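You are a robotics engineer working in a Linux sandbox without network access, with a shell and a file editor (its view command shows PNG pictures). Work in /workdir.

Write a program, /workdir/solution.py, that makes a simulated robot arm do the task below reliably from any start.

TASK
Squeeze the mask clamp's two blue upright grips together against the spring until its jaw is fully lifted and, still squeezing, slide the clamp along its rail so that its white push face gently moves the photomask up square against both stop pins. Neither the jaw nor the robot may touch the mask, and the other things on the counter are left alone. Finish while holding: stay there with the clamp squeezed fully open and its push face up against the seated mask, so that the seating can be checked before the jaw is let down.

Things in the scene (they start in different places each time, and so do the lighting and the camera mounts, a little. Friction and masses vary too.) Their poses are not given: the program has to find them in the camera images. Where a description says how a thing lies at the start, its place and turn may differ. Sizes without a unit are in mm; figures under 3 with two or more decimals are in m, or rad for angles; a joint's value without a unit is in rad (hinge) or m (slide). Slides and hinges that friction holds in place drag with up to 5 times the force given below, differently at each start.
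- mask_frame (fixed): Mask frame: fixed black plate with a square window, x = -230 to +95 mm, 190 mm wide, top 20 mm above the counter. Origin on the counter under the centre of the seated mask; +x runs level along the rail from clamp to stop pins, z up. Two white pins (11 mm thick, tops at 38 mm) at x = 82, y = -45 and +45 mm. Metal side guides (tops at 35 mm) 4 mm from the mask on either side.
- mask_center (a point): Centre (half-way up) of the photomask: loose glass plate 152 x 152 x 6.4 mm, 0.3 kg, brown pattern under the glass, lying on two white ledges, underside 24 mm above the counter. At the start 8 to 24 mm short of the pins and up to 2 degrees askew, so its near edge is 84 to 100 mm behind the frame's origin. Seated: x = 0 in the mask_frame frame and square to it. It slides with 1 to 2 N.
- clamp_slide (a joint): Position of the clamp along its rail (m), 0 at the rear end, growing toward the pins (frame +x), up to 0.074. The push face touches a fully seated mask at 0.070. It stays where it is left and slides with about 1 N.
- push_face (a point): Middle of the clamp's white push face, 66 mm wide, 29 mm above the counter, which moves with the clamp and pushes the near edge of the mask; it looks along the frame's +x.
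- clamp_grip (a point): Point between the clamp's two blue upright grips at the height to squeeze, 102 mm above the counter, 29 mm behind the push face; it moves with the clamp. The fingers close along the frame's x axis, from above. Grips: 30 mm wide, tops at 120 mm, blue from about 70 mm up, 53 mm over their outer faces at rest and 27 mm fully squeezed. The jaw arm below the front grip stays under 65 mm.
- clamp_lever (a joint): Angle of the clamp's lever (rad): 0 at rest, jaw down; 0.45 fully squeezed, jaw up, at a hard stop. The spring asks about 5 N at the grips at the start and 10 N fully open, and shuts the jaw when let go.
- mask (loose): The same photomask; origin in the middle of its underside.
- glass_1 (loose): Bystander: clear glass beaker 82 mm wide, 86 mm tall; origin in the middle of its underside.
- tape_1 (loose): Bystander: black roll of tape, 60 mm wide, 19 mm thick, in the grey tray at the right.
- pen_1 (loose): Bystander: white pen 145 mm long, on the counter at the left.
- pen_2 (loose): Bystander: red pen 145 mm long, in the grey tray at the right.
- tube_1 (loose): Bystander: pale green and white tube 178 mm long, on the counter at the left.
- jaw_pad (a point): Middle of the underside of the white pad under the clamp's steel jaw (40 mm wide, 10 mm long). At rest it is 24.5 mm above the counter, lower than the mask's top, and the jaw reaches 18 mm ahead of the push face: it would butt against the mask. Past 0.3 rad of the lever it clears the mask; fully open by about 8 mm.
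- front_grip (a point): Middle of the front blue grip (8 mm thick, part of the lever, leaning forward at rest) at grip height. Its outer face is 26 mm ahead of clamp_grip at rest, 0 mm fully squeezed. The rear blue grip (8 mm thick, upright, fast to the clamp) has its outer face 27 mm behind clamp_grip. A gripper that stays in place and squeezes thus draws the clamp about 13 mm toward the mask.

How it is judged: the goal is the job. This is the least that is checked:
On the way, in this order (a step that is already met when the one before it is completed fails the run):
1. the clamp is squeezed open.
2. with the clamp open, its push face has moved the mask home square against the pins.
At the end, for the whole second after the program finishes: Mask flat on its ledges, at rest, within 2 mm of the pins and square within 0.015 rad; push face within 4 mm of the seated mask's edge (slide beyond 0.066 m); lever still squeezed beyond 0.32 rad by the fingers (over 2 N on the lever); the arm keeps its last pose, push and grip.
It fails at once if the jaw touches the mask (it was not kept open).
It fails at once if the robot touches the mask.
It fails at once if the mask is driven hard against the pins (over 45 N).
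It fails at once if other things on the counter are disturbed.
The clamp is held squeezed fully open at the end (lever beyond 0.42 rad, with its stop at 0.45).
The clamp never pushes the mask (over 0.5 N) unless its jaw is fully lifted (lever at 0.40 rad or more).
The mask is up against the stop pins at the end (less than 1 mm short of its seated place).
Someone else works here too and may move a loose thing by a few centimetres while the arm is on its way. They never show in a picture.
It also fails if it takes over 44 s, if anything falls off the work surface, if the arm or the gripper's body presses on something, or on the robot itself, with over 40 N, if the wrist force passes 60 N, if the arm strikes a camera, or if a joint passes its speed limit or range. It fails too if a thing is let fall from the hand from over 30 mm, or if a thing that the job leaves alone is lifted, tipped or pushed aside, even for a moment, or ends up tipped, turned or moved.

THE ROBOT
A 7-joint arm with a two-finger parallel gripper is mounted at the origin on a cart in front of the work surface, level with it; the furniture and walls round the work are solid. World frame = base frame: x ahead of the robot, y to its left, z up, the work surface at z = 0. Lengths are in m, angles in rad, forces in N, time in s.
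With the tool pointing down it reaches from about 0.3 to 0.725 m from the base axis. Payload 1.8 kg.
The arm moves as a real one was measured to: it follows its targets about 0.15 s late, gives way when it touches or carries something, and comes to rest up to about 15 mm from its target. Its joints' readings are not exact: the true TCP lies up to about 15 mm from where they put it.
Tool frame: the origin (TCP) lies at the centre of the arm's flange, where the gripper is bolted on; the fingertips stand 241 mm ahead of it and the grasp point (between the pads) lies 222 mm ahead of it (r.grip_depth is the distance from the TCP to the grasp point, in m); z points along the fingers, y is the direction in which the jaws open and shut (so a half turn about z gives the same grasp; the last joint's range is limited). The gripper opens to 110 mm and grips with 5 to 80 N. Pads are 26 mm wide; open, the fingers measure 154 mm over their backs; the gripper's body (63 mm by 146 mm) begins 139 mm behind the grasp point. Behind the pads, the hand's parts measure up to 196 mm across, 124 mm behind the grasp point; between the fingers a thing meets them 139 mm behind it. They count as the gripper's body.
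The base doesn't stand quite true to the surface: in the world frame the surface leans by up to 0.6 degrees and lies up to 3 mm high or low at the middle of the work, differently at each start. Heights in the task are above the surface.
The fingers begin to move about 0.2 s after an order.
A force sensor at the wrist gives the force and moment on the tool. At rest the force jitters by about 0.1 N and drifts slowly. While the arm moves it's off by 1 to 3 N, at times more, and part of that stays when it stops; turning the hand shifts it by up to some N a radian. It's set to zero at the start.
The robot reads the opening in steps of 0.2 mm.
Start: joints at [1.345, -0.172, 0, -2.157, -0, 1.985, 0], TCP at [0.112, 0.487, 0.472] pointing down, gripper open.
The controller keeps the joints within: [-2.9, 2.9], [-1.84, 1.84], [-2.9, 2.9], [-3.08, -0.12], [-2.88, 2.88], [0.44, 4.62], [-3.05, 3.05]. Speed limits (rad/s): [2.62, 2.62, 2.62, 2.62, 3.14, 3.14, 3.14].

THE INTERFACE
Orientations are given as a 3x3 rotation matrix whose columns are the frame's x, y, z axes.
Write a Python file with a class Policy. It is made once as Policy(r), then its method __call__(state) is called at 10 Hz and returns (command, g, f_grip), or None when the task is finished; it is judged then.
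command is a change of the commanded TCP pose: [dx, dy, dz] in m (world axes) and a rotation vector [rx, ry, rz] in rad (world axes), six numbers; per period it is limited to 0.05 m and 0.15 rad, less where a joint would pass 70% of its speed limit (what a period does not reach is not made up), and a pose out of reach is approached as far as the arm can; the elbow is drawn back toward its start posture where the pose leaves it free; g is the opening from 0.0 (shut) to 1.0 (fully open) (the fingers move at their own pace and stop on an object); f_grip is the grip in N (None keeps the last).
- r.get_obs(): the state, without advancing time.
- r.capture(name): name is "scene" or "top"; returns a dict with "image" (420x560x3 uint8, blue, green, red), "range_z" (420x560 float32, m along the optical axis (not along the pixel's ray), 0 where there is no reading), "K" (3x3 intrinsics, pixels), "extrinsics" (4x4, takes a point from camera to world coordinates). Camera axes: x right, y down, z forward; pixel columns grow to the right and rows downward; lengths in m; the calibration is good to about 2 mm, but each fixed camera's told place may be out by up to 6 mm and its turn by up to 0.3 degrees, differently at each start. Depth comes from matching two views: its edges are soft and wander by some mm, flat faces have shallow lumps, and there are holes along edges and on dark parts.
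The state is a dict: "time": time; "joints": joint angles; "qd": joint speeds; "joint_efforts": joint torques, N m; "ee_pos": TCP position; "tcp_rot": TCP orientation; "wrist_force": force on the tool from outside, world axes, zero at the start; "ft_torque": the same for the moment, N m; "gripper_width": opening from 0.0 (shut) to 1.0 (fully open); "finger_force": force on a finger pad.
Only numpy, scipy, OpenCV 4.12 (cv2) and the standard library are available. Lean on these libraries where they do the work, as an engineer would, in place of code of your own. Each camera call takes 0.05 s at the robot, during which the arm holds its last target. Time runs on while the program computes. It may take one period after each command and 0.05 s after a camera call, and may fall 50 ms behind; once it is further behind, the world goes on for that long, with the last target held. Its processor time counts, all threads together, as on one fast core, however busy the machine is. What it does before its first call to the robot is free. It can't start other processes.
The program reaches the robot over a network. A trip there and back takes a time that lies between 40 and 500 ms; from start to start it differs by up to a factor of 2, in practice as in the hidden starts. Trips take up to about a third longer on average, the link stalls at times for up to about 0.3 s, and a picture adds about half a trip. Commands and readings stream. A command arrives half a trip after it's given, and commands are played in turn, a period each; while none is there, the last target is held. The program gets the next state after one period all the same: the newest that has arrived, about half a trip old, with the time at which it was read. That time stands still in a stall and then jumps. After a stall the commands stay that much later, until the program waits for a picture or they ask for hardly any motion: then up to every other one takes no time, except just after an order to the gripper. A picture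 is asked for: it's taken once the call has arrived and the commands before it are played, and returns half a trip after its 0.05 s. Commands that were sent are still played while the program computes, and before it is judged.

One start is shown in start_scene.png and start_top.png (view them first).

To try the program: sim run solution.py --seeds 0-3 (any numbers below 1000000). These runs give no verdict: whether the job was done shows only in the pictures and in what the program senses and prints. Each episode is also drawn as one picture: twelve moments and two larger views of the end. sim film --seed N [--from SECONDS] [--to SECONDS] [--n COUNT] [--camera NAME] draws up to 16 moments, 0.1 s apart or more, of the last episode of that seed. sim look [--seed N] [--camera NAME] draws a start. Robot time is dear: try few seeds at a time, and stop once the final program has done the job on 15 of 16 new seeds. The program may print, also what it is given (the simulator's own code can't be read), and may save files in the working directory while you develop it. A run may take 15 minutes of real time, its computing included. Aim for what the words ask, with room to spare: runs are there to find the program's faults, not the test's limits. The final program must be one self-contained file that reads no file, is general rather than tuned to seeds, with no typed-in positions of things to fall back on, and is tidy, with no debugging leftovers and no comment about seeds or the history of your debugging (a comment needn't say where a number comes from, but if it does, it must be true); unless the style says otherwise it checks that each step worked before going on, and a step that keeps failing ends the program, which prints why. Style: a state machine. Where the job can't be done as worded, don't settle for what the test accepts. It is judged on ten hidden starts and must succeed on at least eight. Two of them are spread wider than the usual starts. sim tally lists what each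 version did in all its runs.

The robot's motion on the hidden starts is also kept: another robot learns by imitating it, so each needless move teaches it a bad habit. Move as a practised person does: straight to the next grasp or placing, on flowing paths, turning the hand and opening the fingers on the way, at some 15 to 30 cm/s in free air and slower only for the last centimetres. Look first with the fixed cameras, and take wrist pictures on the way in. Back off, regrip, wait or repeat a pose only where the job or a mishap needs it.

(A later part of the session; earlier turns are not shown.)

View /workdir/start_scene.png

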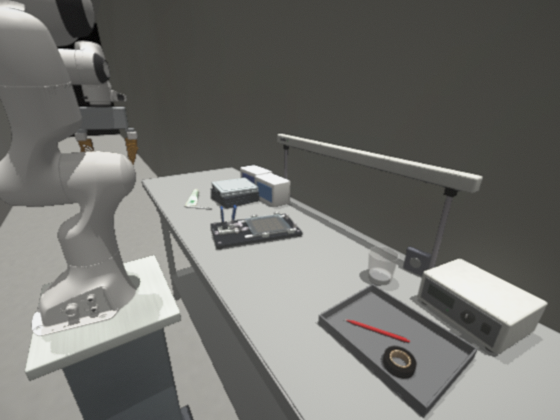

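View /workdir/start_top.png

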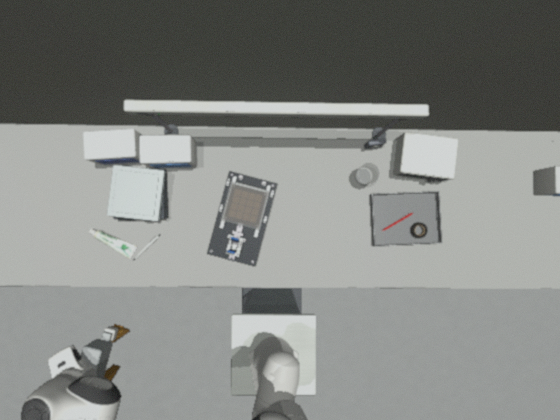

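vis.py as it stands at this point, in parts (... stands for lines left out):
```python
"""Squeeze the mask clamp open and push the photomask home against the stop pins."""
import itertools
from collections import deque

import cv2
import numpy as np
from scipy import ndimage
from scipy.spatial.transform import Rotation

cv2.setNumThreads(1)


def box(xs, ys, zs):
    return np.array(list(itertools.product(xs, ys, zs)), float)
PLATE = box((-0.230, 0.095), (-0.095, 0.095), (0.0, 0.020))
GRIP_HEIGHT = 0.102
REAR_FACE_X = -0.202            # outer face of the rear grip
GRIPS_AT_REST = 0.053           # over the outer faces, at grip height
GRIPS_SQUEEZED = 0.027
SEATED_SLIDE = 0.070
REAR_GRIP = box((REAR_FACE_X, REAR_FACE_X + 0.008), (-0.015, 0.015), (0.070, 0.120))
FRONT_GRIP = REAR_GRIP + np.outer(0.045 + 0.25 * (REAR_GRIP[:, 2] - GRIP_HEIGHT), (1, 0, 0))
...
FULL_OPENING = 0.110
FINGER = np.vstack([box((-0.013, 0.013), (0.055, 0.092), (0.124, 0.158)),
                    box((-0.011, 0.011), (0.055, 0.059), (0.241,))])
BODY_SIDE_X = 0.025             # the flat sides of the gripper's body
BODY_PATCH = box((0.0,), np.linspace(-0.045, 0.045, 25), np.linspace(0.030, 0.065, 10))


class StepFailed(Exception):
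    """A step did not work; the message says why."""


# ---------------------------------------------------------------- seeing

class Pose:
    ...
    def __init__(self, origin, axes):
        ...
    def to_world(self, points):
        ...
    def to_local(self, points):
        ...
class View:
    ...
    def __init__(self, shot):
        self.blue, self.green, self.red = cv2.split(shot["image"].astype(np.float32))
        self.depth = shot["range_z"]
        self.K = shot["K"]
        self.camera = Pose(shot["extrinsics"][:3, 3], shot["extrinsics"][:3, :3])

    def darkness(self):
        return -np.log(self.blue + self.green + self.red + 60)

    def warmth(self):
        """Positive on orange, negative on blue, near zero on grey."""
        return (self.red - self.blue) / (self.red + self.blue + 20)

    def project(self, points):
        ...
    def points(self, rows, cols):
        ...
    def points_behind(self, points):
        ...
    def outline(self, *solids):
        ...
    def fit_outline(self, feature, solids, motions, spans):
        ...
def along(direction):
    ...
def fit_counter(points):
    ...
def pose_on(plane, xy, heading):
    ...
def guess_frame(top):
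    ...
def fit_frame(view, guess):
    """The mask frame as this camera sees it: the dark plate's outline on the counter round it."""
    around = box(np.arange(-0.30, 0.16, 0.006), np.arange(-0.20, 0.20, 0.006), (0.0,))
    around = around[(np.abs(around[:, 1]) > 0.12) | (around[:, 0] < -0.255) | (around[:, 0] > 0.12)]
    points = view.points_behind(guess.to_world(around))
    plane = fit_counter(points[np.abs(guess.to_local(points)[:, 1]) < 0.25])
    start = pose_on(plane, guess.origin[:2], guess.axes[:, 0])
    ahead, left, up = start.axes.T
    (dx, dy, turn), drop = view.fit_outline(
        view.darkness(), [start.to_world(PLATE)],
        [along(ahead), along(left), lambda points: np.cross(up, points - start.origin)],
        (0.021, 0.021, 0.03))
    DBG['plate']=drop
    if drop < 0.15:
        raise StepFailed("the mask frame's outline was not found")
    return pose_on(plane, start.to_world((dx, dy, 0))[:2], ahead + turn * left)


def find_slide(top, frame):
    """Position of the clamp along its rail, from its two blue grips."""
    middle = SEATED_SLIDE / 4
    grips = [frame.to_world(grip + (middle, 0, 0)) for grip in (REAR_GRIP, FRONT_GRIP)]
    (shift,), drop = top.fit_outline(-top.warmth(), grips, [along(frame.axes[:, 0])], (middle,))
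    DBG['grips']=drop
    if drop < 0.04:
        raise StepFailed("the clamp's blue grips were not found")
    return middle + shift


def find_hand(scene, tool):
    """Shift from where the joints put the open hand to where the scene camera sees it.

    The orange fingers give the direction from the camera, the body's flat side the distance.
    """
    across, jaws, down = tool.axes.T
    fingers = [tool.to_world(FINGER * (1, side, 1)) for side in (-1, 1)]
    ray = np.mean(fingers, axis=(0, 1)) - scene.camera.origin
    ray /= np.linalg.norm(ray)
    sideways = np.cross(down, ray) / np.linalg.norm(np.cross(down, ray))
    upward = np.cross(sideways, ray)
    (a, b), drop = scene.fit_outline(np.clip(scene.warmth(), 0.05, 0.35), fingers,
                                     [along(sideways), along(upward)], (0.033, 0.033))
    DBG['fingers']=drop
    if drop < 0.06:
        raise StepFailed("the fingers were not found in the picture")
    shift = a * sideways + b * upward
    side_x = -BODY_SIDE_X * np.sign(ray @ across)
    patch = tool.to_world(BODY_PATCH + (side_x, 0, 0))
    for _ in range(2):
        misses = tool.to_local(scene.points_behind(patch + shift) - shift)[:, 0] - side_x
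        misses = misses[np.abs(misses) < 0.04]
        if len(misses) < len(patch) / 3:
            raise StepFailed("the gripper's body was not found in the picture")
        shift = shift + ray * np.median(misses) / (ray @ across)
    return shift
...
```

```bash
cd /workdir; python3 - <<'E'
s=open('vis.py').read()
s=s.replace("from collections import deque\n","from collections import deque\nfrom enum import Enum, auto\n").replace("from scipy import ndimage\n","")
s=''.join(l for l in s.splitlines(True) if 'DBG' not in l)
s=s.replace('''        return -np.log(self.blue + self.green + self.red + 60)

    def warmth(self):
        """Positive on orange, negative on blue, near zero on grey."""
        return (self.red - self.blue) / (self.red + self.blue + 20)
''','''        return -self.green / self.exposure

    def blueness(self):
        return np.maximum(self.blue - self.red, 0) / self.exposure

    def orangeness(self):
        return np.clip((self.red - self.blue) / (self.red + self.blue + 20), 0.05, 0.35)
''').replace('''        self.depth = shot["range_z"]
''','''        self.exposure = float(np.percentile(self.green[::4, ::4], 85))
        self.depth = shot["range_z"]
''').replace("-top.warmth()","top.blueness()").replace("np.clip(scene.warmth(), 0.05, 0.35)","scene.orangeness()")
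s=s.replace("if drop < 0.15:","if drop < 0.06:").replace("if drop < 0.04:","if drop < 0.03:")
s=s.replace('''def find_hand(''','''def fit_grips(scene, frame, slide):
    """The frame's pose, shifted on the counter so that the blue grips match the scene picture."""
    grips = [frame.to_world(grip + (slide, 0, 0)) for grip in (REAR_GRIP, FRONT_GRIP)]
    ahead, left, _ = frame.axes.T
    (dx, dy), drop = scene.fit_outline(scene.blueness(), grips, [along(ahead), along(left)], (0.006, 0.006))
    if drop < 0.02:
        raise StepFailed("the clamp's blue grips are not where they were seen from above")
    return Pose(frame.to_world((dx, dy, 0)), frame.axes)


def find_hand(''')
s=s.replace('''class StepFailed(''','''# Motion (m, s, N).
PERIOD = 0.1
TRAVEL_SPEED = 0.27
LOWERING_SPEED = 0.13
HOVER_HEIGHT = 0.174            # of the grasp point: the fingertips clear the grips by 35 mm
HAND_X = REAR_FACE_X + 0.020    # behind the grips' middle, so the jaw lifts before the clamp advances
PLACE_TOLERANCE = np.array([0.005, 0.005, 0.006])
BUMP_FORCE = 10.0
GRIP_FORCE = 45.0
WIDTH_TOLERANCE = 0.0015
SLIDE_SPEED = 0.045             # up to the mask
PUSH_SPEED = 0.018              # with the mask
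MASK_SLIDE = 0.044              # the push face cannot meet the mask before this
SEAT_FORCE = 14.0               # more than the clamp and the mask drag with
FORCE_LIMIT = 32.0
SEAT_TOLERANCE = 0.008
TRIES = 3


class StepFailed(''')
s+='''

# ---------------------------------------------------------------- moving

def progress(length, speed, ramp):
    """Shares of a path covered after each period, with smooth ramps up to `speed` and down."""
    count = max(int(np.ceil((length / speed + ramp) / PERIOD)), 4)
    times = (np.arange(count) + 0.5) * PERIOD
    rise = np.clip(np.minimum(times, times[::-1]) / ramp, 0, 1)
    pace = np.sin(rise * np.pi / 2) ** 2
    return np.cumsum(pace) / pace.sum()


class Arm:
    """Steers the grasp point. Positions are the joints' readings plus the shift the camera saw."""

    def __init__(self, grip_depth, state):
        self.grip_depth = grip_depth
        self.state = state
        self.shift = np.zeros(3)
        self.opening, self.grip = 1.0, GRIP_FORCE
        self.anchor()

    @property
    def position(self):
        return self.state["ee_pos"] + self.grip_depth * self.state["tcp_rot"][:, 2] + self.shift

    @property
    def width(self):
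        return self.state["gripper_width"] * FULL_OPENING

    @property
    def force(self):
        return self.state["wrist_force"]

    def anchor(self):
        """Count further motion from where the resting arm is, which cancels its sag and lag."""
        self.aim, self.attitude = self.position, Rotation.from_matrix(self.state["tcp_rot"])

    def command(self, aim, attitude):
        lever = (0, 0, self.grip_depth)
        step = (aim - attitude.apply(lever)) - (self.aim - self.attitude.apply(lever))
        turn = (attitude * self.attitude.inv()).as_rotvec()
        self.aim, self.attitude = aim, attitude
        return np.r_[step, turn], self.opening, self.grip

    def hold(self):
        return self.command(self.aim, self.attitude)

    def glide(self, goal, attitude, speed, ramp, via=None):
        """Commands for one smooth move to `goal`, on a curve that is drawn toward `via`."""
        start, first = self.aim, self.attitude
        via = (start + goal) / 2 if via is None else via
        t = np.linspace(0, 1, 200)[:, None]
        curve = (1 - t) ** 2 * start + 2 * t * (1 - t) * via + t ** 2 * goal
        run = np.r_[0, np.cumsum(np.linalg.norm(np.diff(curve, axis=0), axis=1))]
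        turn = (attitude * first.inv()).as_rotvec()
        for share in progress(run[-1], speed, ramp):
            aim = np.array([np.interp(share * run[-1], run, axis) for axis in curve.T])
            yield self.command(aim, Rotation.from_rotvec(share * turn) * first)


# ---------------------------------------------------------------- the job

class State(Enum):
    LOOK = auto()
    APPROACH = auto()
    SIGHT = auto()
    LOWER = auto()
    SQUEEZE = auto()
    PUSH = auto()
    CONFIRM = auto()
    BACK_OFF = auto()
    DONE = auto()


class Policy:
    """A state machine. Each state is a generator that yields commands and returns the next state."""

    def __init__(self, r):
        self.robot = r
        self.arm = Arm(r.grip_depth, r.get_obs())
        self.failures = dict.fromkeys(State, 0)
        self.frame = self.slide = self.attitude = None
        self.free_force = self.squeezed_width = None
        self.state = State.LOOK
        self.commands = self.run()

    def __call__(self, state):
        self.arm.state = state
        return next(self.commands, None)

    def run(self):
        # state: (what it does, the state that follows if it fails)
        table = {State.LOOK: (self.look, State.LOOK),
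                 State.APPROACH: (self.approach, State.APPROACH),
                 State.SIGHT: (self.sight, State.SIGHT),
                 State.LOWER: (self.lower, State.BACK_OFF),
                 State.SQUEEZE: (self.squeeze, State.BACK_OFF),
                 State.PUSH: (self.push, State.PUSH),
                 State.CONFIRM: (self.confirm, State.PUSH),
                 State.BACK_OFF: (self.back_off, State.BACK_OFF)}
        while self.state is not State.DONE:
            step, fallback = table[self.state]
            try:
                self.state = yield from step()
            except StepFailed as why:
                print(f"{self.state.name} failed: {why}")
                self.failures[self.state] += 1
                if self.failures[self.state] == TRIES:
                    print(f"Giving up: {self.state.name} failed {TRIES} times.")
                    return
                self.state = fallback
                yield self.arm.hold()
        print("Done: the mask is seated and the clamp is held open against it.")

    def over_grips(self, height):
        return self.frame.to_world((HAND_X + self.slide, 0, height))

    def load(self):
        """Force of the hand on the clamp, in the frame's axes."""
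        return (self.free_force - self.arm.force) @ self.frame.axes

    def held_slide(self):
        """Position of the squeezed clamp along its rail."""
        return self.frame.to_local(self.arm.position)[0] - REAR_FACE_X - GRIPS_SQUEEZED / 2

    def check_grip(self):
        if abs(self.arm.width - GRIPS_SQUEEZED) > WIDTH_TOLERANCE or self.arm.state["finger_force"] < 12:
            raise StepFailed(f"the clamp is not held fully open (fingers {self.arm.width * 1e3:.1f} mm "
                             f"apart, {self.arm.state['finger_force']:.0f} N)")

    def look(self):
        """Find the frame and the clamp from above."""
        top = View(self.robot.capture("top"))
        self.frame = fit_frame(top, guess_frame(top))
        self.slide = find_slide(top, self.frame)
        ahead, left, up = self.frame.axes.T
        side = np.copysign(1.0, ahead @ self.arm.state["tcp_rot"][:, 1])
        self.attitude = Rotation.from_matrix(np.c_[side * left, side * ahead, -up])
        yield from ()
        return State.APPROACH

    def approach(self):
        """Sweep over to the clamp, turning the hand on the way, and arrive from above."""
        hover = self.over_grips(HOVER_HEIGHT)
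        via = hover + 0.1 * (self.arm.aim - hover) + (0, 0, 0.07)
        yield from self.arm.glide(hover, self.attitude, TRAVEL_SPEED, 0.7, via)
        yield self.arm.hold()
        return State.SIGHT

    def sight(self):
        """See hand and grips in one picture, so that the errors of camera and joints drop out."""
        scene = View(self.robot.capture("scene"))
        self.arm.state = state = self.robot.get_obs()
        frame = fit_grips(scene, fit_frame(scene, self.frame), self.slide)
        self.arm.shift = find_hand(scene, Pose(state["ee_pos"], state["tcp_rot"]))
        grips = (HAND_X + self.slide, 0, GRIP_HEIGHT)
        self.frame = Pose(self.frame.origin + frame.to_world(grips) - self.frame.to_world(grips),
                          self.frame.axes)
        self.arm.anchor()
        self.free_force = self.arm.force
        yield from ()
        return State.LOWER

    def lower(self):
        """Bring the open fingers down on either side of the grips."""
        goal = self.over_grips(GRIP_HEIGHT)
        via = self.over_grips((HOVER_HEIGHT + GRIP_HEIGHT) / 2 + 0.015)
        for command in self.arm.glide(goal, self.attitude, LOWERING_SPEED, 0.4, via):
            yield command
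            self.check_clear()
        for tick in range(25):
            miss = (goal - self.arm.position) @ self.frame.axes
            if np.all(np.abs(miss) < PLACE_TOLERANCE):
                self.free_force = self.arm.force
                return State.SQUEEZE
            resting = tick >= 3 and np.abs(self.arm.state["qd"]).max() < 0.03
            yield self.arm.command(self.arm.aim + 0.25 * resting * (self.frame.axes @ miss), self.attitude)
            self.check_clear()
        raise StepFailed(f"the hand stays {np.round(miss * 1e3, 1)} mm from its place at the grips")

    def check_clear(self):
        if np.linalg.norm(self.load()) > BUMP_FORCE:
            raise StepFailed("the fingers bumped into something")

    def squeeze(self):
        """Close on the grips until the lever is at its stop."""
        self.arm.opening = 0.0
        widths = deque(maxlen=2)
        for _ in range(40):
            yield self.arm.hold()
            widths.append(self.arm.width)
            if widths[0] < GRIPS_SQUEEZED + WIDTH_TOLERANCE and np.ptp(widths) < 0.0005:
                break
        self.check_grip()
        return State.PUSH

    def push(self):
        """Slide the open clamp forward, slowly once it nears the mask, until the pins push back."""
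        ahead = self.frame.axes[:, 0]
        lead = self.held_slide() - self.arm.aim @ ahead
        speed = 0.0
        while self.load()[0] < SEAT_FORCE:
            self.check_grip()
            aimed_slide = self.arm.aim @ ahead + lead
            if aimed_slide > SEATED_SLIDE + 0.05:
                raise StepFailed("the pins did not push back")
            wanted = np.interp(aimed_slide, (MASK_SLIDE - 0.012, MASK_SLIDE), (SLIDE_SPEED, PUSH_SPEED))
            wanted *= np.interp(self.load()[0], (SEAT_FORCE / 2, SEAT_FORCE), (1.0, 0.4))
            speed = min(wanted, speed + 0.015)
            yield self.arm.command(self.arm.aim + speed * PERIOD * ahead, self.attitude)
        return State.CONFIRM

    def confirm(self):
        """Check that the clamp rests, open and pressed home, where the seated mask stops it."""
        slides = deque(maxlen=5)
        for _ in range(30):
            yield self.arm.hold()
            slides.append(self.held_slide())
            if len(slides) == slides.maxlen and np.ptp(slides) < 0.0005:
                break
        else:
            raise StepFailed("the clamp does not come to rest")
        self.check_grip()
        if self.load()[0] < 0.7 * SEAT_FORCE:
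            raise StepFailed("the push gave way")
        if abs(slides[-1] - SEATED_SLIDE) > SEAT_TOLERANCE:
            raise StepFailed(f"the clamp stopped at {slides[-1] * 1e3:.0f} mm on its rail")
        return State.DONE

    def back_off(self):
        """After a mishap at the grips: let go and rise for a new look."""
        self.arm.opening = 1.0
        for _ in range(30):
            if self.arm.width > 0.95 * FULL_OPENING:
                break
            yield self.arm.hold()
        else:
            raise StepFailed("the fingers do not open")
        yield from self.arm.glide(self.over_grips(HOVER_HEIGHT), self.attitude, LOWERING_SPEED, 0.4)
        yield self.arm.hold()
        return State.SIGHT
'''
open('solution.py','w').write(s)
E
cat > devtail.py <<'E'

import pickle, os
_P=Policy
class _R:
    def __init__(s,r,d): s.r=r;s.d=d;s.grip_depth=r.grip_depth
    def get_obs(s):
        o=s.r.get_obs();s.d['obs'].append(o);return o
    def capture(s,n):
        c=s.r.capture(n);s.d['shots'].append((n,c));return c
class Policy(_P):
    def __init__(s,r):
        s.d={'log':[],'obs':[],'shots':[]};s.raw=r;s.extra=None
        super().__init__(_R(r,s.d))
    def __call__(s,st):
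        c=super().__call__(st)
        if c is None and s.extra is None: s.extra=10
        if s.frame is not None:
            A=s.frame.axes
            s.d['log'].append(dict(t=st['time'],state=s.state.name,pos=s.frame.to_local(s.arm.position),aim=s.frame.to_local(s.arm.aim),
              rot=(Rotation.from_matrix(st['tcp_rot'])*s.attitude.inv()).as_rotvec()@A,load=s.load() if s.free_force is not None else -st['wrist_force']@A,
              tq=st['ft_torque']@A,w=s.arm.width,ff=st['finger_force'],st=st,cmd=c))
        if c is None:
            s.extra-=1
            if s.extra>0: return s.arm.hold()
            s.d['end']={n:[s.raw.capture(n) for _ in range(2)] for n in('top','scene')};s.d['endobs']=s.raw.get_obs()
            s.d.update(frame=(s.frame.origin,s.frame.axes),slide=s.slide,shift=s.arm.shift)
            o=s.d['shots'][0][1]['extrinsics']
            name='/workdir/runs/r_%d_%d.pkl'%(o[0,3]*1e4,o[1,3]*1e4+1000)
            pickle.dump(s.d,open(name,'wb'));print(name)
        return c
E
cat > show.py <<'E'
import pickle,sys,numpy as np
np.set_printoptions(formatter={'float':lambda x:'%6.1f'%x},linewidth=200)
for f in sys.argv[1:]:
    d=pickle.load(open(f,'rb'));print(f,'slide',d['slide'],'shift',d['shift']*1e3,[o['time'] for o in d['obs']])
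    L=d['log'];k=max(i for i,l in enumerate(L) if l['state']=='APPROACH')
    for l in L[:2]+L[k-3:]: print('%5.2f %-8s'%(l['t'],l['state']),'pos',l['pos']*1e3,'aim',l['aim']*1e3,'rot',np.degrees(l['rot']),'F',l['load'],'tq',l['tq']*10,'w %.1f ff %.1f'%(l['w']*1e3,l['ff']))
E
mkdir -p runs; cat solution.py devtail.py > dev.py; sim run dev.py --seeds 0-1; python3 show.py runs/*
```

```text
seed 0: ran (12.93 s)
  peaks (forces smoothed over 0.04 s; joint_speed as a share of its limit): {'wrist_N': 15.88, 'joint_speed': 0.2}
  printed:
    Done: the mask is seated and the clamp is held open against it.
    /workdir/runs/r_5024_1241.pkl
seed 1: ran (13.03 s)
  peaks (forces smoothed over 0.04 s; joint_speed as a share of its limit): {'wrist_N': 14.94, 'joint_speed': 0.28}
  printed:
    Done: the mask is seated and the clamp is held open against it.
    /workdir/runs/r_5135_1220.pkl
seed 0 drawn, picture: /workdir/pics/film_14_0.png
seed 1 drawn, picture: /workdir/pics/film_14_1.png
2 run
runs/r_5024_1241.pkl slide 0.005483333333333333 shift [  -5.0    2.3   -0.9] [0.0, 3.6417]
 0.00 APPROACH pos [-706.9  343.0  247.2] aim [-706.6  342.8  247.2] rot [  -0.4   -0.3    9.4] F [   0.0    0.0    0.0] tq [  -0.0   -0.0   -0.0] w 110.0 ff 0.0
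 0.27 APPROACH pos [-706.9  343.0  247.2] aim [-704.2  341.2  247.2] rot [  -0.4   -0.3    9.4] F [  -0.0    0.1    0.1] tq [  -0.1    0.1   -0.0] w 110.0 ff 0.0
 2.97 APPROACH pos [-236.8   29.7  208.9] aim [-178.3    1.2  176.4] rot [   0.7   -0.0    0.2] F [  -1.9   -0.7   -1.1] tq [  -1.2   -1.3   -0.1] w 110.0 ff 0.0
 3.07 APPROACH pos [-217.4   16.3  201.0] aim [-176.7    0.1  174.3] rot [   0.4   -0.1   -0.0] F [  -1.7   -0.3   -0.5] tq [  -1.5   -1.6   -0.1] w 110.0 ff 0.0
 3.17 APPROACH pos [-201.3    5.7  191.5] aim [-176.5    0.0  174.0] rot [   0.2   -0.1   -0.3] F [  -2.0    0.8    0.5] tq [  -1.6   -1.8   -0.1] w 110.0 ff 0.0
 3.27 APPROACH pos [-191.9    0.2  183.5] aim [-176.5    0.0  174.0] rot [  -0.0    0.1   -0.4] F [  -2.3    0.3   -0.4] tq [  -1.3   -1.7   -0.1] w 110.0 ff 0.0
 3.37 LOWER    pos [-184.9    4.8  160.1] aim [-184.6    4.6  159.8] rot [  -0.3    0.3   -0.5] F [   0.0    0.0    0.0] tq [  -1.0   -1.6   -0.1] w 110.0 ff 0.0
 3.73 LOWER    pos [-184.7    5.0  160.8] aim [-182.6    3.5  157.0] rot [  -0.5    0.4   -0.6] F [  -0.3   -0.2   -0.3] tq [  -0.3   -0.8   -0.1] w 110.0 ff 0.0
 3.84 LOWER    pos [-184.5    4.6  161.0] aim [-180.0    2.0  149.3] rot [  -0.5    0.4   -0.6] F [  -0.5    0.0   -0.1] tq [  -0.5   -0.9   -0.0] w 110.0 ff 0.0
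 3.93 LOWER    pos [-184.4    4.5  161.3] aim [-178.1    0.9  137.9] rot [  -0.5    0.4   -0.6] F [  -0.1   -0.1    0.1] tq [  -0.4   -0.7   -0.0] w 110.0 ff 0.0
 4.04 LOWER    pos [-184.3    4.1  161.3] aim [-177.1    0.3  126.0] rot [  -0.4    0.4   -0.6] F [  -0.1   -0.3   -0.8] tq [  -0.1   -0.5   -0.0] w 110.0 ff 0.0
 4.11 LOWER    pos [-183.6    3.4  160.2] aim [-176.7    0.1  114.5] rot [  -0.3    0.4   -0.5] F [  -0.3   -0.3   -1.2] tq [  -0.2   -0.2   -0.1] w 110.0 ff 0.0
 4.23 LOWER    pos [-180.2    1.4  153.6] aim [-176.5    0.0  106.2] rot [  -0.3    0.4   -0.5] F [  -1.0    0.5   -1.9] tq [  -0.5   -1.1   -0.1] w 110.0 ff 0.0
 4.33 LOWER    pos [-178.2   -0.0  142.4] aim [-176.5    0.0  102.5] rot [  -0.3    0.5   -0.4] F [  -0.2    0.3   -1.0] tq [  -0.7   -1.1   -0.1] w 110.0 ff 0.0
 4.44 LOWER    pos [-177.5   -0.8  127.3] aim [-176.5   -0.0  102.0] rot [  -0.4    0.6   -0.3] F [  -0.7    0.2   -0.3] tq [  -0.6   -1.1   -0.1] w 110.0 ff 0.0
 4.54 LOWER    pos [-177.1   -1.1  114.5] aim [-176.5   -0.0  102.0] rot [  -0.5    0.6   -0.2] F [  -0.7   -0.9    0.6] tq [  -0.4   -0.8   -0.1] w 110.0 ff 0.0
 4.62 SQUEEZE  pos [-176.7   -1.2  107.0] aim [-176.5   -0.0  102.0] rot [  -0.6    0.6   -0.1] F [   0.0    0.0    0.0] tq [  -0.4   -0.8   -0.1] w 110.0 ff 0.0
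 4.72 SQUEEZE  pos [-175.7   -1.1  102.9] aim [-176.5   -0.0  102.0] rot [  -0.6    0.6   -0.0] F [   0.1   -0.4   -0.4] tq [  -0.3   -1.1   -0.1] w 110.0 ff 0.0
 4.83 SQUEEZE  pos [-175.1   -0.9  102.6] aim [-176.5   -0.0  102.0] rot [  -0.5    0.5   -0.0] F [   0.4   -0.3   -1.1] tq [  -0.3   -1.0    0.0] w 110.0 ff 0.0
 4.94 SQUEEZE  pos [-174.7   -0.9  102.9] aim [-176.5   -0.0  102.0] rot [  -0.5    0.4   -0.0] F [   0.3   -0.3   -1.1] tq [  -0.4   -0.9   -0.1] w 110.0 ff 0.0
 5.03 SQUEEZE  pos [-174.6   -0.9  103.1] aim [-176.5   -0.0  102.0] rot [  -0.5    0.4   -0.0] F [   0.4   -0.2   -0.8] tq [  -0.4   -0.9   -0.1] w 98.6 ff 0.0
 5.14 SQUEEZE  pos [-172.7   -0.6  103.8] aim [-176.5   -0.0  102.0] rot [  -0.4    0.1   -0.0] F [  -2.9    1.6    1.7] tq [  -4.8  -10.0   -0.1] w 54.7 ff 3.5
 5.23 SQUEEZE  pos [-173.1   -0.4  104.1] aim [-176.5   -0.0  102.0] rot [  -0.3    0.1   -0.0] F [   2.3    0.6   -2.0] tq [  -1.9    0.0    0.8] w 26.2 ff 43.3
 5.34 PUSH     pos [-173.1   -0.4  104.1] aim [-175.0   -0.0  102.0] rot [  -0.3    0.1    0.1] F [   0.7   -0.0    0.7] tq [  -1.3   -6.4    0.4] w 26.2 ff 43.3
 5.44 PUSH     pos [-173.1   -0.4  104.1] aim [-172.0   -0.0  102.0] rot [  -0.3    0.0    0.1] F [   0.7   -0.2    0.7] tq [  -0.7   -6.5    0.4] w 26.2 ff 43.2
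 5.53 PUSH     pos [-173.1   -0.4  104.1] aim [-167.5   -0.0  102.0] rot [  -0.4   -0.0    0.1] F [   0.4   -0.1    0.9] tq [  -0.7   -6.7    0.4] w 26.2 ff 43.1
 5.63 PUSH     pos [-173.1   -0.4  104.2] aim [-163.0   -0.0  102.0] rot [  -0.4   -0.0    0.1] F [   1.0   -0.2    0.6] tq [  -0.7   -5.3    0.3] w 26.2 ff 43.1
 5.72 PUSH     pos [-173.0   -0.4  104.1] aim [-158.5   -0.0  102.0] rot [  -0.3    0.0    0.1] F [   1.5   -0.2   -0.1] tq [  -0.7   -3.0    0.2] w 26.2 ff 43.2
 5.83 PUSH     pos [-172.7   -0.4  104.2] aim [-154.3   -0.0  102.0] rot [  -0.1    0.0    0.1] F [   2.3   -0.5   -0.0] tq [  -0.5   -0.8    0.1] w 26.2 ff 43.3
 5.94 PUSH     pos [-170.7   -0.5  104.2] aim [-151.1   -0.0  102.0] rot [  -0.0   -0.0    0.1] F [   2.2   -0.9    0.4] tq [  -0.3   -0.4   -0.1] w 26.2 ff 43.3
 6.02 PUSH     pos [-167.9   -0.5  104.2] aim [-148.6    0.0  102.0] rot [   0.0   -0.1    0.0] F [   2.7   -0.9    0.5] tq [  -0.8   -0.1   -0.2] w 26.2 ff 43.3
 6.12 PUSH     pos [-162.4   -0.6  104.3] aim [-146.6    0.0  102.0] rot [   0.1   -0.2    0.0] F [   2.8   -0.7   -0.9] tq [  -1.0    0.5    0.0] w 26.2 ff 43.4
 6.23 PUSH     pos [-156.7   -0.6  104.3] aim [-144.8    0.0  102.0] rot [   0.0   -0.3    0.1] F [   2.3    0.3   -1.3] tq [  -1.7    0.0    0.3] w 26.2 ff 43.3
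 6.32 PUSH     pos [-153.0   -0.7  104.4] aim [-143.0    0.0  102.0] rot [   0.0   -0.4    0.1] F [   2.2    0.2   -1.3] tq [  -1.9   -0.1    0.2] w 26.0 ff 43.1
 6.42 PUSH     pos [-149.4   -0.7  104.4] aim [-141.2    0.0  102.0] rot [   0.0   -0.5    0.1] F [   2.3    0.2   -1.3] tq [  -2.1    0.5    0.2] w 26.0 ff 43.1
 6.54 PUSH     pos [-146.6   -0.7  104.5] aim [-139.4    0.0  102.0] rot [   0.0   -0.6    0.1] F [   2.3    0.5   -1.9] tq [  -2.6    0.7    0.4] w 26.0 ff 43.2
 6.64 PUSH     pos [-144.7   -0.7  104.5] aim [-137.6   -0.0  102.0] rot [   0.0   -0.6    0.1] F [   2.0    0.1   -1.6] tq [  -2.3    0.8    0.4] w 26.0 ff 43.1
 6.74 PUSH     pos [-142.9   -0.8  104.5] aim [-135.8   -0.0  102.0] rot [   0.0   -0.7    0.1] F [   2.3   -0.0   -1.7] tq [  -2.5    1.1    0.4] w 26.0 ff 43.1
 6.83 PUSH     pos [-141.3   -0.8  104.5] aim [-134.0   -0.0  102.0] rot [   0.0   -0.7    0.1] F [   2.0    0.1   -1.4] tq [  -2.7    1.2    0.3] w 26.0 ff 43.1
 6.94 PUSH     pos [-139.0   -0.8  104.6] aim [-132.2   -0.0  102.0] rot [   0.0   -0.8    0.1] F [   2.4   -0.0   -2.1] tq [  -2.6    1.6    0.4] w 26.0 ff 43.0
 7.03 PUSH     pos [-137.3   -0.8  104.6] aim [-130.4   -0.0  102.0] rot [   0.0   -0.8    0.1] F [   2.3    0.4   -2.2] tq [  -3.0    1.8    0.5] w 26.0 ff 43.2
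 7.13 PUSH     pos [-135.0   -0.8  104.6] aim [-128.6   -0.0  102.0] rot [   0.0   -0.9    0.1] F [   2.6    0.1   -2.6] tq [  -2.8    2.0    0.4] w 26.0 ff 43.1
 7.24 PUSH     pos [-132.8   -0.9  104.7] aim [-126.8   -0.0  102.0] rot [   0.0   -1.0    0.1] F [   2.1   -0.2   -1.6] tq [  -3.0    1.9    0.5] w 26.0 ff 43.1
 7.34 PUSH     pos [-130.7   -0.9  104.7] aim [-125.0   -0.0  102.0] rot [   0.0   -1.0    0.1] F [   1.5    0.4   -1.9] tq [  -3.2    2.1    0.6] w 26.0 ff 43.0
 7.44 PUSH     pos [-128.7   -0.9  104.7] aim [-123.2   -0.0  102.0] rot [   0.0   -1.1    0.1] F [   2.4    0.2   -2.1] tq [  -3.3    2.6    0.6] w 25.8 ff 43.0
 7.54 PUSH     pos [-126.7   -0.9  104.8] aim [-121.4   -0.0  102.0] rot [   0.0   -1.1    0.1] F [   2.7    0.1   -2.8] tq [  -4.2    5.3    0.6] w 25.8 ff 43.1
 7.62 PUSH     pos [-125.4   -0.9  104.8] aim [-119.6   -0.0  102.0] rot [   0.1   -1.2    0.1] F [   2.9    0.3   -2.5] tq [  -3.9    5.1    0.6] w 25.8 ff 43.1
 7.73 PUSH     pos [-123.4   -0.9  104.8] aim [-117.8   -0.0  102.0] rot [   0.1   -1.2    0.1] F [   3.0    0.0   -2.9] tq [  -3.9    5.4    0.6] w 25.8 ff 43.1
 7.84 PUSH     pos [-121.3   -1.0  104.8] aim [-116.0   -0.0  102.0] rot [   0.1   -1.3    0.1] F [   2.7    0.3   -3.3] tq [  -4.1    6.1    0.6] w 25.8 ff 43.0
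 7.92 PUSH     pos [-119.6   -1.0  104.8] aim [-114.2   -0.0  102.0] rot [   0.1   -1.3    0.1] F [   3.0    0.0   -3.6] tq [  -4.1    6.3    0.6] w 25.8 ff 43.0
 8.03 PUSH     pos [-117.3   -1.0  104.9] aim [-112.4   -0.0  102.0] rot [   0.1   -1.4    0.1] F [   2.7    0.7   -3.1] tq [  -3.9    5.7    0.6] w 25.8 ff 43.1
 8.13 PUSH     pos [-116.1   -1.0  104.9] aim [-110.6   -0.0  102.0] rot [   0.1   -1.3    0.1] F [   4.3    0.5   -3.6] tq [  -4.3   10.3    0.7] w 25.8 ff 43.3
 8.24 PUSH     pos [-116.1   -1.0  104.8] aim [-108.8   -0.0  102.0] rot [   0.0   -1.2    0.1] F [   5.5    0.7   -4.6] tq [  -4.8   12.9    0.8] w 25.8 ff 43.6
 8.32 PUSH     pos [-116.0   -1.1  104.8] aim [-107.0   -0.0  102.0] rot [   0.0   -1.0    0.2] F [   6.2    1.0   -4.7] tq [  -5.0   14.5    0.8] w 26.0 ff 43.8
 8.43 PUSH     pos [-115.9   -1.1  104.8] aim [-105.3   -0.0  102.0] rot [  -0.0   -0.9    0.2] F [   7.6    1.0   -4.9] tq [  -5.1   17.2    0.8] w 26.0 ff 44.2
 8.53 PUSH     pos [-115.8   -1.1  104.8] aim [-103.8   -0.0  102.0] rot [  -0.0   -0.7    0.2] F [   8.5    0.6   -5.1] tq [  -5.1   19.3    0.8] w 26.0 ff 44.5
 8.63 PUSH     pos [-115.7   -1.2  104.8] aim [-102.3   -0.0  102.0] rot [  -0.0   -0.5    0.2] F [   9.4    1.0   -5.0] tq [  -5.2   21.6    0.9] w 26.0 ff 44.9
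 8.74 PUSH     pos [-115.6   -1.2  104.8] aim [-101.1   -0.0  102.0] rot [  -0.1   -0.3    0.2] F [  10.5    0.8   -5.6] tq [  -5.3   24.2    0.7] w 26.2 ff 45.2
 8.82 PUSH     pos [-115.5   -1.2  104.8] aim [ -99.9   -0.0  102.0] rot [  -0.1   -0.2    0.2] F [  11.3    0.8   -5.5] tq [  -5.3   25.8    0.8] w 26.2 ff 45.5
 8.94 PUSH     pos [-115.4   -1.2  104.8] aim [ -98.9   -0.0  102.0] rot [  -0.1    0.0    0.2] F [  12.2    1.0   -5.8] tq [  -5.3   28.0    0.8] w 26.2 ff 45.8
 9.04 PUSH     pos [-115.3   -1.3  104.8] aim [ -98.0   -0.0  102.0] rot [  -0.1    0.2    0.2] F [  12.9    1.0   -5.9] tq [  -5.3   29.3    0.8] w 26.4 ff 46.0
 9.13 PUSH     pos [-115.3   -1.3  104.8] aim [ -97.2   -0.0  102.0] rot [  -0.2    0.3    0.2] F [  13.5    1.1   -6.4] tq [  -5.4   31.1    0.9] w 26.4 ff 46.2
 9.23 CONFIRM  pos [-115.2   -1.3  104.8] aim [ -97.2   -0.0  102.0] rot [  -0.2    0.5    0.2] F [  14.2    1.1   -6.4] tq [  -5.5   32.5    1.0] w 26.4 ff 46.4
 9.34 CONFIRM  pos [-115.1   -1.3  104.8] aim [ -97.2   -0.0  102.0] rot [  -0.2    0.6    0.2] F [  14.5    0.9   -6.6] tq [  -5.4   33.7    0.9] w 26.4 ff 46.6
 9.43 CONFIRM  pos [-115.1   -1.4  104.7] aim [ -97.2   -0.0  102.0] rot [  -0.2    0.6    0.2] F [  15.0    1.0   -6.8] tq [  -5.4   34.5    0.9] w 26.4 ff 46.8
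 9.54 CONFIRM  pos [-115.1   -1.4  104.8] aim [ -97.2   -0.0  102.0] rot [  -0.2    0.7    0.2] F [  14.9    1.0   -6.2] tq [  -5.5   34.3    0.8] w 26.7 ff 46.8
 9.62 CONFIRM  pos [-115.1   -1.4  104.7] aim [ -97.2   -0.0  102.0] rot [  -0.2    0.8    0.2] F [  15.1    1.1   -7.2] tq [  -5.8   34.9    0.9] w 26.7 ff 46.9
 9.74 DONE     pos [-115.1   -1.4  104.7] aim [ -97.2   -0.0  102.0] rot [  -0.2    0.8    0.2] F [  15.3    1.3   -6.9] tq [  -6.1   34.6    0.9] w 26.7 ff 47.0
 9.83 DONE     pos [-115.1   -1.4  104.7] aim [ -97.2   -0.0  102.0] rot [  -0.2    0.8    0.2] F [  15.1    1.4   -7.0] tq [  -6.3   34.7    1.0] w 26.7 ff 47.0
 9.91 DONE     pos [-115.1   -1.4  104.7] aim [ -97.2   -0.0  102.0] rot [  -0.2    0.8    0.2] F [  15.1    1.4   -7.0] tq [  -6.3   34.6    1.0] w 26.7 ff 47.0
10.03 DONE     pos [-115.1   -1.4  104.7] aim [ -97.2   -0.0  102.0] rot [  -0.2    0.8    0.2] F [  15.1    1.4   -6.9] tq [  -6.6   34.5    1.1] w 26.7 ff 47.0
10.13 DONE     pos [-115.1   -1.4  104.7] aim [ -97.2   -0.0  102.0] rot [  -0.2    0.8    0.2] F [  15.0    1.5   -7.0] tq [  -6.8   34.5    1.1] w 26.7 ff 47.0
10.24 DONE     pos [-115.1   -1.4  104.7] aim [ -97.2   -0.0  102.0] rot [  -0.1    0.8    0.2] F [  15.1    1.5   -7.1] tq [  -6.9   34.5    1.1] w 26.7 ff 47.0
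10.34 DONE     pos [-115.1   -1.4  104.7] aim [ -97.2   -0.0  102.0] rot [  -0.1    0.8    0.2] F [  15.1    1.6   -7.0] tq [  -7.1   34.5    1.1] w 26.7 ff 47.0
10.43 DONE     pos [-115.1   -1.4  104.7] aim [ -97.2   -0.0  102.0] rot [  -0.1    0.8    0.2] F [  15.0    1.6   -7.1] tq [  -7.3   34.5    1.1] w 26.7 ff 47.0
10.54 DONE     pos [-115.1   -1.4  104.7] aim [ -97.2   -0.0  102.0] rot [  -0.1    0.8    0.2] F [  15.0    1.6   -7.1] tq [  -7.4   34.4    1.1] w 26.7 ff 47.0
10.64 DONE     pos [-115.1   -1.4  104.7] aim [ -97.2   -0.0  102.0] rot [  -0.1    0.8    0.1] F [  15.1    1.8   -7.0] tq [  -7.5   34.4    1.1] w 26.7 ff 47.1
runs/r_5135_1220.pkl slide 0.0052499999999999995 shift [  -2.8    7.3   -6.6] [0.0, 3.5333]
 0.00 APPROACH pos [-427.8  530.9  248.2] aim [-427.7  530.6  248.2] rot [  -0.3   -0.5  -33.5] F [   0.0    0.0    0.0] tq [   0.0   -0.1    0.0] w 110.0 ff 0.0
 0.27 APPROACH pos [-427.8  530.9  248.2] aim [-426.5  528.0  248.2] rot [  -0.3   -0.5  -33.5] F [   0.0    0.0    0.1] tq [  -0.0    0.0   -0.1] w 110.0 ff 0.0
 2.87 APPROACH pos [-212.2   49.0  208.1] aim [-177.6    1.8  176.5] rot [   0.1   -0.1   -5.2] F [  -3.1   -1.7    0.2] tq [  -1.4   -0.3   -0.3] w 110.0 ff 0.0
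 2.97 APPROACH pos [-203.3   29.8  199.8] aim [-176.8    0.2  174.3] rot [   0.0    0.0   -3.8] F [  -1.9   -1.0   -0.3] tq [  -2.0   -0.6   -0.3] w 110.0 ff 0.0
 3.07 APPROACH pos [-196.0   15.0  190.4] aim [-176.8   -0.0  174.0] rot [  -0.1    0.3   -2.7] F [  -2.4   -0.7    0.4] tq [  -2.1   -0.8   -0.4] w 110.0 ff 0.0
 3.16 APPROACH pos [-191.2    5.7  181.9] aim [-176.8   -0.0  174.0] rot [  -0.2    0.6   -1.9] F [  -3.6    0.0    0.5] tq [  -2.3   -0.8   -0.4] w 110.0 ff 0.0
 3.27 LOWER    pos [-187.2   17.1  160.1] aim [-187.0   16.7  159.9] rot [  -0.3    0.9   -1.2] F [   0.0    0.0    0.0] tq [  -1.9   -0.9   -0.4] w 110.0 ff 0.0
 3.63 LOWER    pos [-186.8   16.7  160.5] aim [-185.1   13.6  158.1] rot [  -0.5    1.0   -0.7] F [  -0.6    0.4    0.1] tq [  -0.8   -0.8   -0.4] w 110.0 ff 0.0
 3.73 LOWER    pos [-186.9   16.2  160.5] aim [-181.8    8.3  151.8] rot [  -0.5    1.0   -0.7] F [  -0.5    0.4    0.1] tq [  -0.9   -0.7   -0.4] w 110.0 ff 0.0
 3.83 LOWER    pos [-186.9   16.2  160.5] aim [-179.1    3.8  140.5] rot [  -0.5    1.0   -0.7] F [  -0.3    0.2    0.2] tq [  -0.9   -0.6   -0.3] w 110.0 ff 0.0
 3.93 LOWER    pos [-187.0   15.9  160.4] aim [-177.6    1.4  127.8] rot [  -0.4    1.0   -0.6] F [  -0.0   -0.3    0.4] tq [  -0.4   -0.6   -0.4] w 110.0 ff 0.0
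 4.03 LOWER    pos [-186.8   14.0  159.7] aim [-177.0    0.3  115.4] rot [  -0.3    0.9   -0.6] F [   0.7   -0.7   -0.3] tq [  -0.2   -0.2   -0.3] w 110.0 ff 0.0
 4.13 LOWER    pos [-185.1    9.0  155.3] aim [-176.8    0.0  106.5] rot [  -0.1    0.6   -0.5] F [  -0.1    0.2   -1.2] tq [  -0.8   -0.2   -0.3] w 110.0 ff 0.0
 4.23 LOWER    pos [-182.5    3.9  146.0] aim [-176.8    0.0  102.5] rot [   0.0    0.6   -0.4] F [  -0.1    1.4   -0.4] tq [  -1.5   -0.2   -0.3] w 110.0 ff 0.0
 4.33 LOWER    pos [-180.1    0.7  133.7] aim [-176.7   -0.0  102.0] rot [   0.0    0.6   -0.3] F [  -0.4    1.1   -0.8] tq [  -1.6   -0.6   -0.3] w 110.0 ff 0.0
 4.43 LOWER    pos [-178.2   -0.7  117.6] aim [-176.7   -0.0  102.0] rot [  -0.0    0.8   -0.2] F [  -0.2    1.0   -0.0] tq [  -1.4   -0.6   -0.4] w 110.0 ff 0.0
 4.51 LOWER    pos [-177.5   -1.0  108.6] aim [-176.7   -0.0  102.0] rot [  -0.1    0.9   -0.0] F [  -0.4    0.3    0.8] tq [  -1.0   -0.6   -0.4] w 110.0 ff 0.0
 4.63 SQUEEZE  pos [-176.5   -1.2  101.4] aim [-176.7   -0.0  102.0] rot [  -0.1    0.9    0.1] F [   0.0    0.0    0.0] tq [  -1.1   -0.6   -0.4] w 110.0 ff 0.0
 4.73 SQUEEZE  pos [-175.6   -1.3  101.2] aim [-176.7   -0.0  102.0] rot [  -0.1    0.7    0.0] F [   0.6   -0.2   -1.2] tq [  -1.0   -0.6   -0.4] w 110.0 ff 0.0
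 4.83 SQUEEZE  pos [-175.2   -1.5  101.0] aim [-176.7   -0.0  102.0] rot [  -0.0    0.7    0.0] F [   0.6   -0.3   -0.9] tq [  -1.1   -0.5   -0.3] w 110.0 ff 0.0
 4.92 SQUEEZE  pos [-175.0   -1.2  100.7] aim [-176.7   -0.0  102.0] rot [   0.1    0.6   -0.0] F [   0.8   -0.2   -0.9] tq [  -1.1   -0.3   -0.4] w 110.0 ff 0.0
 5.02 SQUEEZE  pos [-174.9   -0.8  100.5] aim [-176.7   -0.0  102.0] rot [   0.2    0.6    0.0] F [   0.9    0.1   -1.1] tq [  -1.1   -0.5   -0.4] w 103.3 ff 0.0
 5.13 SQUEEZE  pos [-173.1   -0.6  100.7] aim [-176.7   -0.0  102.0] rot [   0.2    0.3    0.0] F [  -4.0   -0.2   -0.7] tq [   0.1  -14.0   -0.4] w 61.4 ff 2.2
 5.22 SQUEEZE  pos [-172.2   -0.7  101.4] aim [-176.7   -0.0  102.0] rot [   0.2    0.1    0.0] F [  -1.8   -2.1    1.6] tq [   6.7  -14.0    0.4] w 27.3 ff 43.0
 5.33 PUSH     pos [-172.0   -0.6  101.3] aim [-175.2   -0.0  102.0] rot [   0.4    0.0    0.1] F [   2.6    0.1   -1.4] tq [  -4.4   -1.7    0.7] w 27.1 ff 44.1
 5.42 PUSH     pos [-172.0   -0.6  101.3] aim [-172.2   -0.0  102.0] rot [   0.4    0.0    0.0] F [   2.6    0.4   -1.3] tq [  -4.7   -1.5    0.8] w 27.1 ff 44.0
 5.53 PUSH     pos [-172.0   -0.6  101.3] aim [-167.7   -0.0  102.0] rot [   0.5   -0.0    0.0] F [   2.6    0.5   -1.3] tq [  -5.0   -1.6    0.8] w 27.1 ff 44.0
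 5.63 PUSH     pos [-172.0   -0.6  101.3] aim [-163.2   -0.0  102.0] rot [   0.6   -0.0   -0.0] F [   2.7    0.8   -1.6] tq [  -6.4   -1.0    0.8] w 27.1 ff 44.0
 5.73 PUSH     pos [-172.0   -0.6  101.3] aim [-158.7   -0.0  102.0] rot [   0.7   -0.1   -0.1] F [   3.6    1.4   -2.1] tq [  -8.6    1.2    0.9] w 27.1 ff 44.1
 5.83 PUSH     pos [-171.7   -0.5  101.4] aim [-154.8   -0.0  102.0] rot [   0.7   -0.1   -0.1] F [   4.4    2.5    0.3] tq [ -12.5    3.7    1.0] w 27.1 ff 44.0
 5.91 PUSH     pos [-171.4   -0.5  101.4] aim [-151.8   -0.0  102.0] rot [   0.8   -0.1   -0.1] F [   4.9    2.4    1.9] tq [ -13.4    4.4    0.9] w 27.1 ff 43.9
 6.03 PUSH     pos [-169.1   -0.5  101.5] aim [-149.4   -0.0  102.0] rot [   0.8   -0.2   -0.0] F [   5.1    2.8    2.1] tq [ -13.3    5.6    0.5] w 27.1 ff 43.8
 6.13 PUSH     pos [-164.2   -0.6  101.6] aim [-147.6   -0.0  102.0] rot [   0.7   -0.4    0.1] F [   4.2    2.2    2.2] tq [ -12.1    5.5    0.3] w 27.1 ff 43.7
 6.24 PUSH     pos [-158.6   -0.6  101.6] aim [-145.8   -0.0  102.0] rot [   0.6   -0.6    0.3] F [   4.5    1.5    0.4] tq [ -10.1    6.4   -0.3] w 26.9 ff 43.5
 6.32 PUSH     pos [-155.1   -0.7  101.7] aim [-144.0   -0.0  102.0] rot [   0.5   -0.7    0.4] F [   4.5    1.5    1.2] tq [  -8.8    6.0   -0.4] w 26.9 ff 43.6
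 6.42 PUSH     pos [-151.4   -0.7  101.7] aim [-142.2   -0.0  102.0] rot [   0.5   -0.8    0.5] F [   3.9    1.3   -0.2] tq [  -8.6    7.5   -0.7] w 26.9 ff 43.5
 6.53 PUSH     pos [-148.8   -0.7  101.7] aim [-140.4   -0.0  102.0] rot [   0.5   -0.9    0.5] F [   4.2    1.6   -0.1] tq [  -8.3    8.2   -0.9] w 26.9 ff 43.4
 6.64 PUSH     pos [-146.7   -0.7  101.8] aim [-138.6   -0.0  102.0] rot [   0.5   -1.0    0.6] F [   4.5    1.6   -0.3] tq [  -8.1    8.8   -1.0] w 26.9 ff 43.5
 6.72 PUSH     pos [-145.1   -0.7  101.8] aim [-136.8   -0.0  102.0] rot [   0.5   -1.1    0.6] F [   4.7    1.8   -0.4] tq [  -8.5    9.0   -1.1] w 26.9 ff 43.4
 6.83 PUSH     pos [-142.8   -0.7  101.8] aim [-135.0   -0.0  102.0] rot [   0.5   -1.2    0.6] F [   4.5    1.4    0.2] tq [  -8.9    9.3   -1.2] w 26.7 ff 43.5
 6.93 PUSH     pos [-140.7   -0.7  101.9] aim [-133.2   -0.0  102.0] rot [   0.6   -1.3    0.7] F [   4.7    1.2   -0.5] tq [  -8.5    9.9   -1.5] w 26.7 ff 43.4
 7.04 PUSH     pos [-138.3   -0.7  101.9] aim [-131.4   -0.0  102.0] rot [   0.6   -1.4    0.7] F [   4.1    1.7   -0.6] tq [  -9.0   10.0   -1.5] w 26.7 ff 43.5
 7.13 PUSH     pos [-136.3   -0.7  101.9] aim [-129.6   -0.0  102.0] rot [   0.6   -1.5    0.8] F [   4.6    1.3   -1.2] tq [  -8.8   10.4   -1.7] w 26.7 ff 43.4
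 7.22 PUSH     pos [-134.5   -0.8  101.9] aim [-127.8   -0.0  102.0] rot [   0.6   -1.5    0.8] F [   4.8    2.0   -0.2] tq [  -9.3   10.2   -1.9] w 26.7 ff 43.5
 7.33 PUSH     pos [-133.0   -0.8  102.0] aim [-126.0   -0.0  102.0] rot [   0.6   -1.5    0.8] F [   5.5    1.9   -1.0] tq [  -9.4   11.7   -1.8] w 26.7 ff 43.5
 7.42 PUSH     pos [-131.7   -0.8  102.0] aim [-124.2   -0.0  102.0] rot [   0.7   -1.4    0.9] F [   5.5    1.8   -0.9] tq [  -9.7   11.8   -2.1] w 26.7 ff 43.6
 7.54 PUSH     pos [-129.8   -0.8  102.0] aim [-122.4   -0.0  102.0] rot [   0.7   -1.4    0.9] F [   5.7    1.6   -1.0] tq [  -9.9   11.9   -2.5] w 26.7 ff 43.6
 7.63 PUSH     pos [-128.2   -0.8  102.0] aim [-120.6   -0.0  102.0] rot [   0.7   -1.4    1.0] F [   5.4    1.7   -0.8] tq [ -10.0   11.9   -2.8] w 26.7 ff 43.6
 7.72 PUSH     pos [-126.5   -0.8  102.0] aim [-118.8   -0.0  102.0] rot [   0.7   -1.4    1.0] F [   5.0    2.0   -1.1] tq [ -10.1   11.9   -3.0] w 26.7 ff 43.6
 7.83 PUSH     pos [-124.5   -0.9  102.0] aim [-117.0   -0.0  102.0] rot [   0.7   -1.4    1.0] F [   5.3    1.5   -1.3] tq [ -10.1   11.9   -3.1] w 26.7 ff 43.6
 7.92 PUSH     pos [-122.9   -0.9  102.0] aim [-115.2   -0.0  102.0] rot [   0.7   -1.4    1.0] F [   5.4    2.0   -1.2] tq [ -10.0   11.8   -3.0] w 26.7 ff 43.6
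 8.03 PUSH     pos [-121.1   -0.9  102.0] aim [-113.4   -0.0  102.0] rot [   0.7   -1.4    1.0] F [   5.0    1.5   -1.1] tq [ -10.0   11.7   -3.1] w 26.7 ff 43.6
 8.13 PUSH     pos [-119.1   -0.9  102.1] aim [-111.6   -0.0  102.0] rot [   0.7   -1.4    1.0] F [   4.9    1.8   -1.1] tq [  -9.9   11.8   -3.0] w 26.7 ff 43.6
 8.22 PUSH     pos [-117.6   -0.9  102.1] aim [-109.8   -0.0  102.0] rot [   0.7   -1.4    1.0] F [   4.9    1.5   -0.6] tq [ -10.0   11.7   -3.1] w 26.7 ff 43.6
 8.33 PUSH     pos [-115.5   -1.0  102.1] aim [-108.0   -0.0  102.0] rot [   0.7   -1.4    1.0] F [   5.4    1.8   -1.0] tq [  -9.9   11.6   -3.1] w 26.7 ff 43.6
 8.43 PUSH     pos [-114.5   -1.0  102.1] aim [-106.2   -0.0  102.0] rot [   0.7   -1.3    1.0] F [   6.2    1.7   -1.0] tq [ -10.2   14.6   -2.9] w 26.7 ff 43.8
 8.53 PUSH     pos [-114.4   -1.0  102.1] aim [-104.4   -0.0  102.0] rot [   0.7   -1.1    1.0] F [   7.5    1.6   -1.5] tq [  -9.9   16.8   -2.7] w 26.7 ff 44.2
 8.63 PUSH     pos [-114.3   -1.1  102.1] aim [-102.9   -0.0  102.0] rot [   0.7   -0.9    1.0] F [   8.5    1.5   -1.8] tq [  -9.9   19.1   -2.7] w 26.9 ff 44.4
 8.73 PUSH     pos [-114.2   -1.1  102.1] aim [-101.4   -0.0  102.0] rot [   0.8   -0.8    1.0] F [   9.5    1.8   -1.8] tq [  -9.9   21.2   -2.7] w 26.9 ff 44.6
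 8.83 PUSH     pos [-114.1   -1.1  102.1] aim [-100.2   -0.0  102.0] rot [   0.8   -0.6    1.0] F [  10.6    1.7   -2.3] tq [ -10.0   23.3   -2.4] w 26.9 ff 44.9
 8.93 PUSH     pos [-114.1   -1.1  102.1] aim [ -99.1   -0.0  102.0] rot [   0.8   -0.4    1.0] F [  11.7    1.5   -2.2] tq [ -10.0   25.1   -2.3] w 27.1 ff 45.1
 9.04 PUSH     pos [-114.0   -1.1  102.1] aim [ -98.2   -0.0  102.0] rot [   0.8   -0.2    1.0] F [  12.4    1.7   -2.3] tq [ -10.0   27.2   -2.3] w 27.1 ff 45.5
 9.12 PUSH     pos [-113.9   -1.2  102.1] aim [ -97.3   -0.0  102.0] rot [   0.8   -0.1    1.0] F [  13.0    1.7   -2.7] tq [ -10.0   28.4   -2.2] w 27.1 ff 45.6
 9.23 PUSH     pos [-113.9   -1.2  102.1] aim [ -96.5   -0.0  102.0] rot [   0.8    0.1    1.0] F [  13.6    1.6   -2.9] tq [ -10.0   30.0   -2.1] w 27.3 ff 45.9
 9.33 CONFIRM  pos [-113.9   -1.2  102.1] aim [ -96.5   -0.0  102.0] rot [   0.8    0.2    1.0] F [  14.2    1.6   -2.9] tq [ -10.0   31.1   -2.1] w 27.3 ff 46.1
 9.44 CONFIRM  pos [-113.8   -1.2  102.1] aim [ -96.5   -0.0  102.0] rot [   0.8    0.3    1.0] F [  14.9    1.5   -3.0] tq [ -10.0   32.4   -2.1] w 27.3 ff 46.3
 9.53 CONFIRM  pos [-113.8   -1.2  102.1] aim [ -96.5   -0.0  102.0] rot [   0.8    0.4    1.0] F [  15.2    1.6   -3.0] tq [ -10.0   33.0   -2.1] w 27.3 ff 46.5
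 9.62 CONFIRM  pos [-113.8   -1.2  102.0] aim [ -96.5   -0.0  102.0] rot [   0.9    0.5    1.0] F [  15.3    1.6   -3.3] tq [  -9.8   33.5   -2.0] w 27.3 ff 46.6
 9.73 CONFIRM  pos [-113.8   -1.2  102.0] aim [ -96.5   -0.0  102.0] rot [   0.9    0.5    1.0] F [  15.3    1.5   -3.2] tq [  -9.8   33.3   -2.1] w 27.3 ff 46.7
 9.82 DONE     pos [-113.8   -1.2  102.0] aim [ -96.5   -0.0  102.0] rot [   0.9    0.5    1.0] F [  15.4    1.5   -3.2] tq [  -9.7   33.4   -1.9] w 27.3 ff 46.7
 9.93 DONE     pos [-113.8   -1.2  102.0] aim [ -96.5   -0.0  102.0] rot [   0.9    0.5    1.0] F [  15.4    1.5   -3.3] tq [  -9.7   33.3   -2.0] w 27.3 ff 46.7
10.04 DONE     pos [-113.8   -1.2  102.0] aim [ -96.5   -0.0  102.0] rot [   0.9    0.5    1.0] F [  15.4    1.6   -3.3] tq [  -9.7   33.3   -2.1] w 27.3 ff 46.7
10.12 DONE     pos [-113.8   -1.3  102.0] aim [ -96.5   -0.0  102.0] rot [   0.9    0.5    1.0] F [  15.4    1.5   -3.1] tq [  -9.7   33.2   -2.0] w 27.3 ff 46.7
10.21 DONE     pos [-113.8   -1.2  102.0] aim [ -96.5   -0.0  102.0] rot [   0.9    0.5    1.0] F [  15.4    1.4   -3.3] tq [  -9.7   33.3   -2.0] w 27.3 ff 46.7
10.33 DONE     pos [-113.7   -1.3  102.0] aim [ -96.5   -0.0  102.0] rot [   0.9    0.5    1.0] F [  15.4    1.5   -3.2] tq [  -9.7   33.3   -2.0] w 27.3 ff 46.7
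10.43 DONE     pos [-113.7   -1.2  102.0] aim [ -96.5   -0.0  102.0] rot [   0.9    0.5    1.0] F [  15.3    1.5   -3.4] tq [  -9.7   33.3   -2.0] w 27.3 ff 46.7
10.53 DONE     pos [-113.8   -1.2  102.0] aim [ -96.5   -0.0  102.0] rot [   0.9    0.5    1.0] F [  15.3    1.6   -3.2] tq [  -9.6   33.3   -2.0] w 27.3 ff 46.7
10.62 DONE     pos [-113.7   -1.2  102.0] aim [ -96.5   -0.0  102.0] rot [   0.9    0.5    1.0] F [  15.4    1.5   -3.3] tq [  -9.8   33.3   -2.0] w 27.3 ff 46.7
10.73 DONE     pos [-113.7   -1.2  102.0] aim [ -96.5   -0.0  102.0] rot [   0.9    0.5    1.0] F [  15.4    1.5   -3.3] tq [  -9.6   33.3   -2.1] w 27.3 ff 46.8
```

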